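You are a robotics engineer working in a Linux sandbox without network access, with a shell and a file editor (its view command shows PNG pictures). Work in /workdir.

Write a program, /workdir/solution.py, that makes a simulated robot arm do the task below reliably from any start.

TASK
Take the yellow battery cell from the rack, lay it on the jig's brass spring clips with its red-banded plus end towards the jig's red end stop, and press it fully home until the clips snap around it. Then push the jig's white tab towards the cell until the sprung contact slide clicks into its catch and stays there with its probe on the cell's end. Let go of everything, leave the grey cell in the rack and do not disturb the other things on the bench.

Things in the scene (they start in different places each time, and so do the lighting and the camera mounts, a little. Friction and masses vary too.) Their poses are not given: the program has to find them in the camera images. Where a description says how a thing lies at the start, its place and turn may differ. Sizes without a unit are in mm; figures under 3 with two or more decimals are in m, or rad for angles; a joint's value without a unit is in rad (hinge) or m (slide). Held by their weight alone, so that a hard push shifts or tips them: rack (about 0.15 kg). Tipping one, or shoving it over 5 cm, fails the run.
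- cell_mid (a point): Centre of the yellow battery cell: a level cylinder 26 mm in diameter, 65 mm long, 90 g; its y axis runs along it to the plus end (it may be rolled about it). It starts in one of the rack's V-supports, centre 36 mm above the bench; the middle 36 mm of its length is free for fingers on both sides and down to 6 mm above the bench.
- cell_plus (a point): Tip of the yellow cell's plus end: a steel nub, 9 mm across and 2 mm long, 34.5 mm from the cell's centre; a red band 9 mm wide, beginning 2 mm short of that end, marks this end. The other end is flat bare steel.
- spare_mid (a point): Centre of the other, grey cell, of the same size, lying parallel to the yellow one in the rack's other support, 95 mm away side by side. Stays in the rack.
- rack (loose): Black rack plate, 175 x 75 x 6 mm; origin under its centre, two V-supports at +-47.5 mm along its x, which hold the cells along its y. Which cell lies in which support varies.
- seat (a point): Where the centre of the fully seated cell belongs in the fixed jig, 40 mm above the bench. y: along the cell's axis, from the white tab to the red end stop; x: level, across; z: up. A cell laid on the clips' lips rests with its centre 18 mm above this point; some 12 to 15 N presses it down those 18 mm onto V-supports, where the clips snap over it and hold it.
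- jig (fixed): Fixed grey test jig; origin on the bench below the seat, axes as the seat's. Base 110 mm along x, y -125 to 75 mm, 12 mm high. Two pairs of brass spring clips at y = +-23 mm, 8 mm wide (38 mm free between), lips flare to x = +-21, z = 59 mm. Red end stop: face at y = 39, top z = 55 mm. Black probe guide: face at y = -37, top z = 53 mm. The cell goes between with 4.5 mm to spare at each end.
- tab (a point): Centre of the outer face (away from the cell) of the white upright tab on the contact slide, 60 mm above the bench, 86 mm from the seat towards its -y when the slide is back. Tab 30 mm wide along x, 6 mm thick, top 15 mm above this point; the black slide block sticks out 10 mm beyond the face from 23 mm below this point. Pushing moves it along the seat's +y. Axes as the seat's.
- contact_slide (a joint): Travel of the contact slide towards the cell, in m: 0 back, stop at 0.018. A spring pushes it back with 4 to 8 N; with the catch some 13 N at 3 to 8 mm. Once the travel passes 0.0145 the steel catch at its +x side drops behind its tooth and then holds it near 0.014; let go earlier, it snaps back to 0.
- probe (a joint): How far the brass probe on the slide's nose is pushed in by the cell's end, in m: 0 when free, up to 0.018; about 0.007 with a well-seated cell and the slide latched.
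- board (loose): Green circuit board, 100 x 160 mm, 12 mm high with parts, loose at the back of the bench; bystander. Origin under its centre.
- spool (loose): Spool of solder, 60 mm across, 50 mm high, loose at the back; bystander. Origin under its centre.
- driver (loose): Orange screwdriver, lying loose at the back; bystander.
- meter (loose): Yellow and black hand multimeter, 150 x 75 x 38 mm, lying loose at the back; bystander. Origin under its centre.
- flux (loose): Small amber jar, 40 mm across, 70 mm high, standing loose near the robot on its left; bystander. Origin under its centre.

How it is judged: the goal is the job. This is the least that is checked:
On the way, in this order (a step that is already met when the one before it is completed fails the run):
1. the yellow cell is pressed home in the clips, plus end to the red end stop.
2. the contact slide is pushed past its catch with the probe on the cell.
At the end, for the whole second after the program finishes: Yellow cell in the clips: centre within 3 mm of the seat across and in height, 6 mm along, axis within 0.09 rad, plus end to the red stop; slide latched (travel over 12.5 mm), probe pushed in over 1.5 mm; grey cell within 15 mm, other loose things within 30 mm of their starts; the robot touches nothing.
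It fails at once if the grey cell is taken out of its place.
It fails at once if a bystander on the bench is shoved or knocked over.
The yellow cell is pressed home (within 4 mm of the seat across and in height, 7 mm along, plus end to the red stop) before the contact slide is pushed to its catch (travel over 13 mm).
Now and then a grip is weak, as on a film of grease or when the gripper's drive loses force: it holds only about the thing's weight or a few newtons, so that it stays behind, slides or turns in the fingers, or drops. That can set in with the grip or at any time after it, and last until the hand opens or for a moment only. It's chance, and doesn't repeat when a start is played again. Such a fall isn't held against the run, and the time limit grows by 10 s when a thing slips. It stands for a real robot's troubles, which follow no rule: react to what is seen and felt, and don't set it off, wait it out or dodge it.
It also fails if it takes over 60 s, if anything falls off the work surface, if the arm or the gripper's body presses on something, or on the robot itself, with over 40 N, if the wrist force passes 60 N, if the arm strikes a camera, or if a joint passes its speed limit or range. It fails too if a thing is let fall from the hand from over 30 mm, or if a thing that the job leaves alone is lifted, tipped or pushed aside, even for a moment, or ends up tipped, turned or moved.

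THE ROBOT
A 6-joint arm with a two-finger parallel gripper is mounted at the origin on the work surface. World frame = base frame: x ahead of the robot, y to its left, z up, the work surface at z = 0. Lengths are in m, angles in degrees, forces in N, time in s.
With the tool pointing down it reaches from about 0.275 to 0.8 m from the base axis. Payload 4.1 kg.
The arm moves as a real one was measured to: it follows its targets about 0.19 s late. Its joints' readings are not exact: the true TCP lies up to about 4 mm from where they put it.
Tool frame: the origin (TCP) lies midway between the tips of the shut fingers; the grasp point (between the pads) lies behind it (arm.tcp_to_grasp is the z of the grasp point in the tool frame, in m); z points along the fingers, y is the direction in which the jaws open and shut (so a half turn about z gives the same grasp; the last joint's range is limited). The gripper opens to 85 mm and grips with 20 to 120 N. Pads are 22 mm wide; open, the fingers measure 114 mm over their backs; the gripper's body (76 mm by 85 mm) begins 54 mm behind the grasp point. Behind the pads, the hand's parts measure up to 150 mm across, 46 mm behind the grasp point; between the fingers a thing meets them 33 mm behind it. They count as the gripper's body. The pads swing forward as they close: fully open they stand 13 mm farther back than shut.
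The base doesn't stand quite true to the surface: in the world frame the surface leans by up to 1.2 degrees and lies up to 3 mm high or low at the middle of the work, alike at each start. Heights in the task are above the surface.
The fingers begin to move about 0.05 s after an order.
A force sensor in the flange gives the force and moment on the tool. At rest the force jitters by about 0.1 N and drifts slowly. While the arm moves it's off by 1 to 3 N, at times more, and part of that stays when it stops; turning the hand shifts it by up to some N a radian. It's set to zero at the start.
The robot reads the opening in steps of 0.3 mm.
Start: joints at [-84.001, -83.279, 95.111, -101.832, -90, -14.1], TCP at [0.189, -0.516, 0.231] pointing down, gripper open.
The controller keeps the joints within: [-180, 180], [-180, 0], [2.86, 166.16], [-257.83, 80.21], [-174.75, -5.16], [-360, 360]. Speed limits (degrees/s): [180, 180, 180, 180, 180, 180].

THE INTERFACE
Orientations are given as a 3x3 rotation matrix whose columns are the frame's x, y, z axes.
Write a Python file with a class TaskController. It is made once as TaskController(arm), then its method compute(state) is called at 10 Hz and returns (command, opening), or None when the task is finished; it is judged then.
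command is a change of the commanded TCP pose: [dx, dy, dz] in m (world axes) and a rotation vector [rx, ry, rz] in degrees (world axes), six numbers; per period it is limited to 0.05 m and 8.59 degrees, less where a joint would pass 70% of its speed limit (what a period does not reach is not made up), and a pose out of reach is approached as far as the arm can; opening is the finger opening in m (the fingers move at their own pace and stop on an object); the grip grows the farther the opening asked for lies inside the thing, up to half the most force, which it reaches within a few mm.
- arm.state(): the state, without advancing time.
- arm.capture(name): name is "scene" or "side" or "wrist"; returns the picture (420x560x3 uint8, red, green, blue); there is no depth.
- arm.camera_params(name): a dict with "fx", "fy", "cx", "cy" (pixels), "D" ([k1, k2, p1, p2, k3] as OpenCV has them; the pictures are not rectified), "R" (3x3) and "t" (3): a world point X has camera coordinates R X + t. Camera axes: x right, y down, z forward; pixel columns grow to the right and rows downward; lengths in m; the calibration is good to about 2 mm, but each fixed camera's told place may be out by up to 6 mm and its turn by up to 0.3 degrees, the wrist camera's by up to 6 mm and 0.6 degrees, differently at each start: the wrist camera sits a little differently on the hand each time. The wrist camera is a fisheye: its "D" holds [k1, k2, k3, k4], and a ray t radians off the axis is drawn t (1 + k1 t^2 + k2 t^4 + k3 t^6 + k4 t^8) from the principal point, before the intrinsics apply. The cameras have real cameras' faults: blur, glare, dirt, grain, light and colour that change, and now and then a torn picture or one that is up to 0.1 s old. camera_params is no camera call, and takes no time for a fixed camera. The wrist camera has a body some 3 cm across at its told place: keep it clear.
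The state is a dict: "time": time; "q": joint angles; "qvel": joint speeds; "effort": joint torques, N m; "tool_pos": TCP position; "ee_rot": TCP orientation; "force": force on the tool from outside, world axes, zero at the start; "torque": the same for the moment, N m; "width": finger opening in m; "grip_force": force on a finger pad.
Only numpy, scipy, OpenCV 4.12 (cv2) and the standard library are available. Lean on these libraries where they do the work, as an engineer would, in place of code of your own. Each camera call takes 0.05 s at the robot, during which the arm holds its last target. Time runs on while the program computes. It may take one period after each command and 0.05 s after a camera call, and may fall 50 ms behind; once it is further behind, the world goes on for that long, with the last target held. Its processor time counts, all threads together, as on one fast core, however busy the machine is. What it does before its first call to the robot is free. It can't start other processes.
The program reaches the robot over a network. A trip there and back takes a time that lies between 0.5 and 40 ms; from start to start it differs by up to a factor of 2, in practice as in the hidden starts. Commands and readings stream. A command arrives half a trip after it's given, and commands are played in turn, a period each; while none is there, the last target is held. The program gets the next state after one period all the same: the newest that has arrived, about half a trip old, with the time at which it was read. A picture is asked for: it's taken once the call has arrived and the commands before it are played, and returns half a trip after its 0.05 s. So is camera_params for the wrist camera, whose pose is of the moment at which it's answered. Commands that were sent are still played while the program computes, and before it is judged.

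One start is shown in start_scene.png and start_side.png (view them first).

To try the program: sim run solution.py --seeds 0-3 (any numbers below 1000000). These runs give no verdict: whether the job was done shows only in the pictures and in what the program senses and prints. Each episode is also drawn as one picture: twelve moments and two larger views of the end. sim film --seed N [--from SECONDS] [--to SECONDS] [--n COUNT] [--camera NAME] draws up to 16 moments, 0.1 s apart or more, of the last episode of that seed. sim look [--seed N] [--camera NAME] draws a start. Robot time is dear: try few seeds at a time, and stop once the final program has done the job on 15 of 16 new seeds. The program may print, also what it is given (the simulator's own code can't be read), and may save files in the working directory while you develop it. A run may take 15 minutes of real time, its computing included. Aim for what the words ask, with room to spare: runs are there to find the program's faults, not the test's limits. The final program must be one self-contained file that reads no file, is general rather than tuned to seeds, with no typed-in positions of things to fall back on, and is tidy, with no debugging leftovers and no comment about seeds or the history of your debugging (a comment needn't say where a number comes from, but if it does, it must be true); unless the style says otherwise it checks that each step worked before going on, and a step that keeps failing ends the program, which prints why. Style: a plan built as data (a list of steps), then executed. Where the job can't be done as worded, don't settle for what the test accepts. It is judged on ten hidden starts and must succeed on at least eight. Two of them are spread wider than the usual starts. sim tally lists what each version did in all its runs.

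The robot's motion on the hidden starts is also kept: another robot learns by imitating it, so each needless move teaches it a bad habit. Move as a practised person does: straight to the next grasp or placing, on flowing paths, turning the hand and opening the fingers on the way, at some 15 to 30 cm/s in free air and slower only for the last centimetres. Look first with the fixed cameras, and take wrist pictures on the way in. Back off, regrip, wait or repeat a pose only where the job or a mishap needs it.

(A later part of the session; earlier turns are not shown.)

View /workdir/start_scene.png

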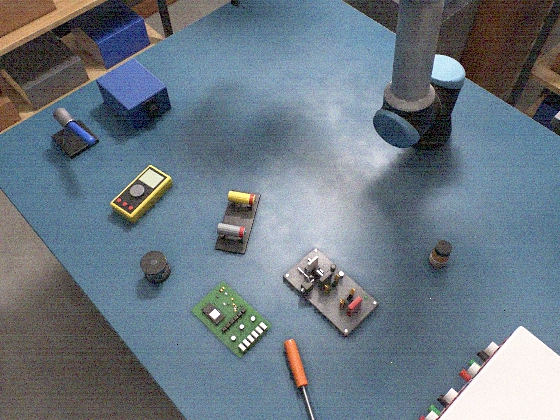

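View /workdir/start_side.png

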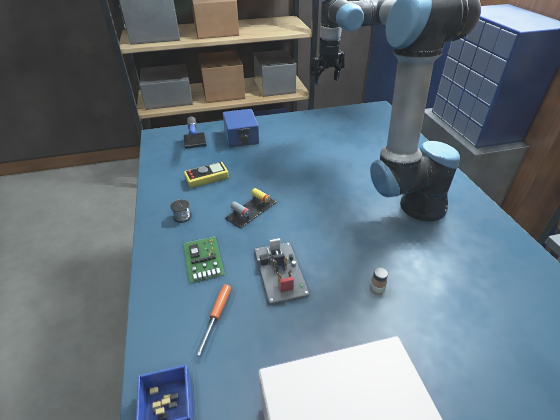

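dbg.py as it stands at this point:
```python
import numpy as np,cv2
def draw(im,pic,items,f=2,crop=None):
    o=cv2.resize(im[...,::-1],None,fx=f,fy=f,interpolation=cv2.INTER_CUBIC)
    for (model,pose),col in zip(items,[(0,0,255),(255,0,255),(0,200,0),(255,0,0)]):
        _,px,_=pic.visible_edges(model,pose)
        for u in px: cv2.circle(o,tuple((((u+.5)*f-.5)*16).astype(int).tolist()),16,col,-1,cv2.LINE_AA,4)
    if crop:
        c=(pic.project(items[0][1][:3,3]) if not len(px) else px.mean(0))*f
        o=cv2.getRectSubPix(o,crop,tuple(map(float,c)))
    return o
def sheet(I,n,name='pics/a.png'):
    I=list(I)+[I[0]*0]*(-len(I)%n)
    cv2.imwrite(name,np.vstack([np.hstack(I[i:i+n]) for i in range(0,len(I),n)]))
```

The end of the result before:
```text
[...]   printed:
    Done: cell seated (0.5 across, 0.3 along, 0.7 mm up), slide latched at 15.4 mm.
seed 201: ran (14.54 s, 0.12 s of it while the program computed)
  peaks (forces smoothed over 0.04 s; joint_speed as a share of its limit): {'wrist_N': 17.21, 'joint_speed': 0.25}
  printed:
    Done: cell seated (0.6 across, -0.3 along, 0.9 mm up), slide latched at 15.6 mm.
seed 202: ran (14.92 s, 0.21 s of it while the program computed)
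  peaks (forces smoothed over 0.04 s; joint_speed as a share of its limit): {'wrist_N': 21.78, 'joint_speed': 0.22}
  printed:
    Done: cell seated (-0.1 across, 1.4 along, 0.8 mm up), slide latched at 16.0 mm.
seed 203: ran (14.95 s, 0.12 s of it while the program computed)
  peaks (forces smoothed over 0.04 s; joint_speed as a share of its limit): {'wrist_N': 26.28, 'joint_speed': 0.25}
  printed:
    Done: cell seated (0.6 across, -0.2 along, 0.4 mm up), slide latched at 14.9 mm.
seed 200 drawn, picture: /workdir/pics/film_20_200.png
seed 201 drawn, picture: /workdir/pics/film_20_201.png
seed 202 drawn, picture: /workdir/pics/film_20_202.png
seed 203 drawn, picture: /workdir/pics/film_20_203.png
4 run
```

```bash
cd /workdir; sim run solution.py --seeds 204-209 | grep -v drawn
```

```text
seed 204: ran (15.1 s, 0.28 s of it while the program computed)
  peaks (forces smoothed over 0.04 s; joint_speed as a share of its limit): {'wrist_N': 18.83, 'joint_speed': 0.24}
  printed:
    Done: cell seated (0.7 across, 0.7 along, 0.1 mm up), slide latched at 15.7 mm.
seed 205: ran (19.5 s, 0.8 s of it while the program computed)
  peaks (forces smoothed over 0.04 s; joint_speed as a share of its limit): {'wrist_N': 19.24, 'joint_speed': 0.26}
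  printed:
    At 'lay the cell on the clips': the cell is not between the fingers; remedy: pick again.
    Done: cell seated (0.7 across, 1.0 along, 0.4 mm up), slide latched at 15.4 mm.
seed 206: ran (15.38 s, 0.57 s of it while the program computed)
  peaks (forces smoothed over 0.04 s; joint_speed as a share of its limit): {'wrist_N': 19.54, 'joint_speed': 0.23}
  printed:
    Done: cell seated (0.7 across, 0.2 along, 0.4 mm up), slide latched at 15.4 mm.
seed 207: ran (14.86 s, 0.33 s of it while the program computed)
  peaks (forces smoothed over 0.04 s; joint_speed as a share of its limit): {'wrist_N': 18.18, 'joint_speed': 0.28}
  printed:
    Done: cell seated (0.3 across, 0.1 along, 0.9 mm up), slide latched at 14.9 mm.
seed 208: ran (15.04 s, 0.13 s of it while the program computed)
  peaks (forces smoothed over 0.04 s; joint_speed as a share of its limit): {'wrist_N': 19.91, 'joint_speed': 0.22}
  printed:
    Done: cell seated (0.6 across, -1.4 along, 0.7 mm up), slide latched at 15.2 mm.
seed 209: ran (14.81 s, 0.18 s of it while the program computed)
  peaks (forces smoothed over 0.04 s; joint_speed as a share of its limit): {'wrist_N': 23.2, 'joint_speed': 0.35}
  printed:
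    Done: cell seated (0.8 across, 0.8 along, 0.2 mm up), slide latched at 14.9 mm.
6 run
```

```bash
cd /workdir; sim run solution.py --seeds 210-215 | grep -v drawn; sim tally | tail -22; sim film --seed 205 --from 3.8 --to 9.5 --n 12 --camera side; python - <<'E'
import cv2,glob,numpy as np
from dbg import sheet
I=[]
for s in range(200,216):
    im=cv2.imread(glob.glob(f'pics/film_*_{s}.png')[0])
    a=cv2.resize(im[835:985,215:365],(300,300));b=cv2.resize(im[830:1060,790:1090],(391,300));cv2.putText(a,str(s),(3,18),0,.6,(0,255,255),2);I.append(np.hstack([a,b]))
sheet(I,3)
E
```

View /workdir/pics/a.png

```text
seed 210: ran (15.23 s, 0.22 s of it while the program computed)
  peaks (forces smoothed over 0.04 s; joint_speed as a share of its limit): {'wrist_N': 18.65, 'joint_speed': 0.23}
  printed:
    Done: cell seated (0.6 across, 0.2 along, 0.5 mm up), slide latched at 15.0 mm.
seed 211: ran (15.05 s, 0.23 s of it while the program computed)
  peaks (forces smoothed over 0.04 s; joint_speed as a share of its limit): {'wrist_N': 19.34, 'joint_speed': 0.21}
  printed:
    Done: cell seated (0.6 across, 0.8 along, 0.7 mm up), slide latched at 15.5 mm.
seed 212: ran (14.51 s, 0.48 s of it while the program computed)
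  peaks (forces smoothed over 0.04 s; joint_speed as a share of its limit): {'wrist_N': 19.81, 'joint_speed': 0.35}
  printed:
    Done: cell seated (0.6 across, 2.2 along, 0.8 mm up), slide latched at 16.5 mm.
seed 213: ran (15.46 s, 0.31 s of it while the program computed)
  peaks (forces smoothed over 0.04 s; joint_speed as a share of its limit): {'wrist_N': 19.92, 'joint_speed': 0.28}
  printed:
    Done: cell seated (0.5 across, 0.1 along, 0.0 mm up), slide latched at 14.6 mm.
seed 214: ran (14.64 s, 0.12 s of it while the program computed)
  peaks (forces smoothed over 0.04 s; joint_speed as a share of its limit): {'wrist_N': 20.56, 'joint_speed': 0.38}
  printed:
    Done: cell seated (0.1 across, -0.6 along, 0.5 mm up), slide latched at 14.6 mm.
seed 215: ran (15.43 s, 0.12 s of it while the program computed)
  peaks (forces smoothed over 0.04 s; joint_speed as a share of its limit): {'wrist_N': 20.59, 'joint_speed': 0.2}
  printed:
    Done: cell seated (0.6 across, 0.8 along, 0.1 mm up), slide latched at 15.5 mm.
6 run
versions 1-5: 5 runs
version 6, dev_12.py: 1 runs, on seeds 12; peak wrist force 35 N, highest fall 0 mm, largest shift of a thing to be left alone 1 mm
version 7, dev_2.py: 1 runs, on seeds 2; peak wrist force 23 N, highest fall 0 mm, largest shift of a thing to be left alone 1 mm
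version 8, dev_3.py: 1 runs, on seeds 3; peak wrist force 3 N, highest fall 72 mm, largest shift of a thing to be left alone 1 mm
version 9, dev_5.py: 1 runs, on seeds 5; peak wrist force 18 N, highest fall 1 mm, largest shift of a thing to be left alone 1 mm
version 10, dev_3.py: 1 runs, on seeds 3; peak wrist force 19 N, highest fall 74 mm, largest shift of a thing to be left alone 1 mm
version 11, dev_5.py: 1 runs, on seeds 5; peak wrist force 33 N, highest fall 0 mm, largest shift of a thing to be left alone 1 mm
version 12, dev_6.py: 1 runs, on seeds 6; peak wrist force 20 N, highest fall 1 mm, largest shift of a thing to be left alone 1 mm
version 13, dev_7.py: 1 runs, on seeds 7; peak wrist force 16 N, highest fall 1 mm, largest shift of a thing to be left alone 0 mm
version 14, dev_8.py: 1 runs, on seeds 8; peak wrist force 24 N, highest fall 95 mm, largest shift of a thing to be left alone 0 mm
version 15, dev_9.py: 1 runs, on seeds 9; peak wrist force 14 N, highest fall 45 mm, largest shift of a thing to be left alone 5 mm
version 16, dev_10.py: 1 runs, on seeds 10; peak wrist force 3 N, highest fall 45 mm, largest shift of a thing to be left alone 1 mm
version 17, solution.py as it stands: 16 runs, on seeds 200-215; peak wrist force 26 N, highest fall 0 mm, largest shift of a thing to be left alone 1 mm
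picture: /workdir/pics/part_0_205.png
```

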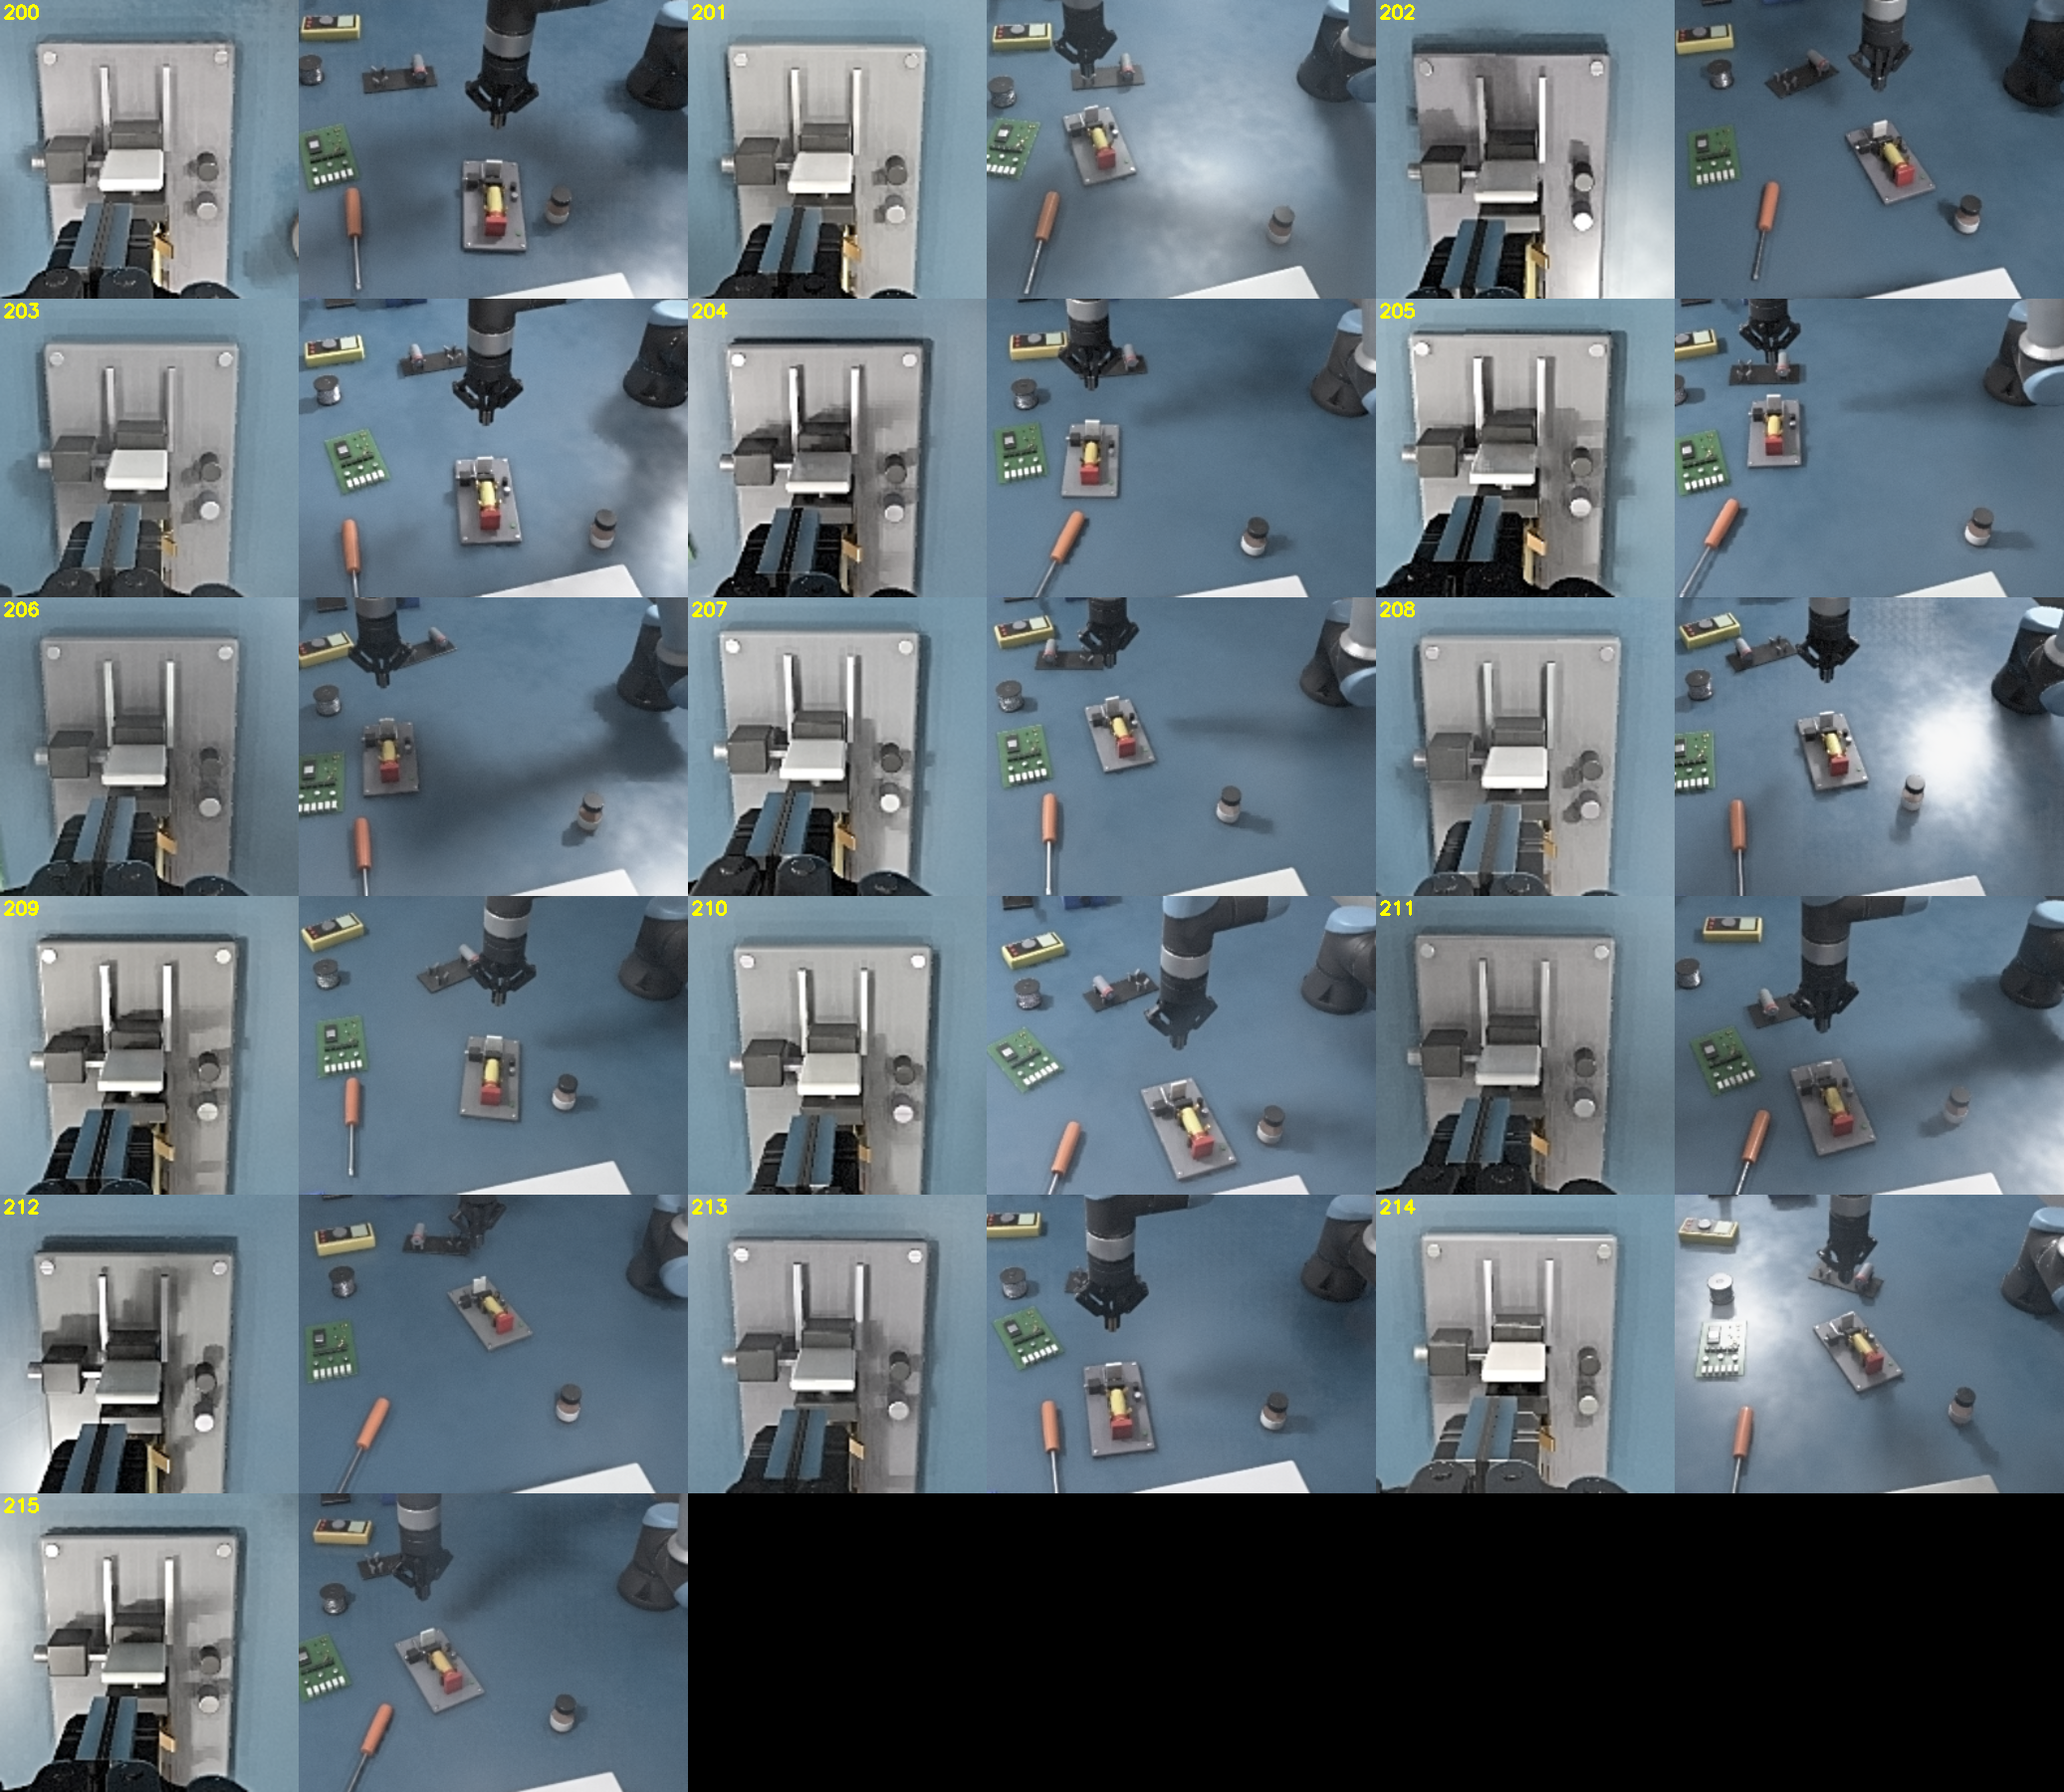

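View /workdir/pics/part_0_205.png

```bash
cd /workdir; grep -nE "seed|debug|open\(|pickle|^import|^from" solution.py; python - <<'E'
import re,ast
s=open('solution.py').read();t=ast.parse(s)
N={n.name for n in ast.walk(t) if isinstance(n,(ast.FunctionDef,ast.ClassDef))}|set(re.findall(r'\b[A-Z_]{3,}\b',s))
print('unused:',[n for n in N if len(re.findall(r'\b'+n+r'\b',s))<2], len(s.splitlines()))
E
mkdir -p dev; for f in *.py *.txt *.sh; do [ $f = solution.py ] || mv $f dev/; done; ls; sim tally | tail -1
```

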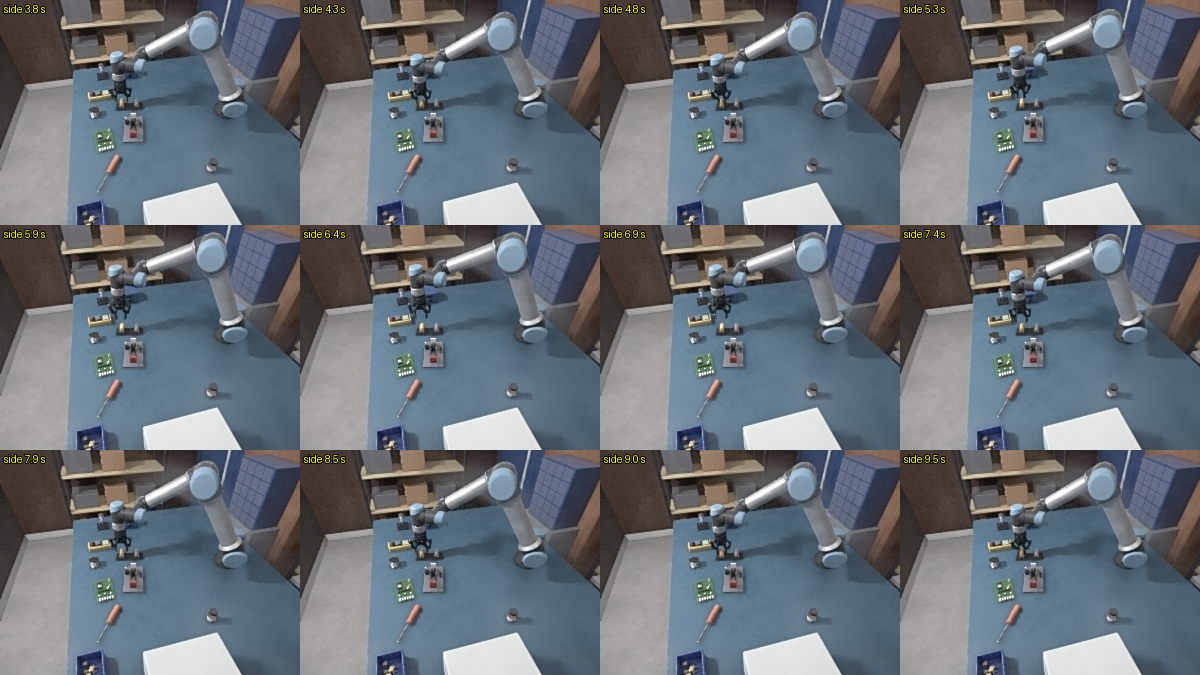

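```text
9:from collections import Counter, namedtuple
10:from copy import copy
11:from itertools import chain, product
13:import cv2
14:import numpy as np
15:from scipy.ndimage import convolve1d
16:from scipy.spatial.transform import Rotation
unused: ['compute', 'INTER_LINEAR', 'CC_STAT_AREA', 'TCP', 'TaskController'] 1135
data
dev
pics
solution.py
start_scene.png
start_side.png
version 17, solution.py as it stands: 16 runs, on seeds 200-215; peak wrist force 26 N, highest fall 0 mm, largest shift of a thing to be left alone 1 mm
```

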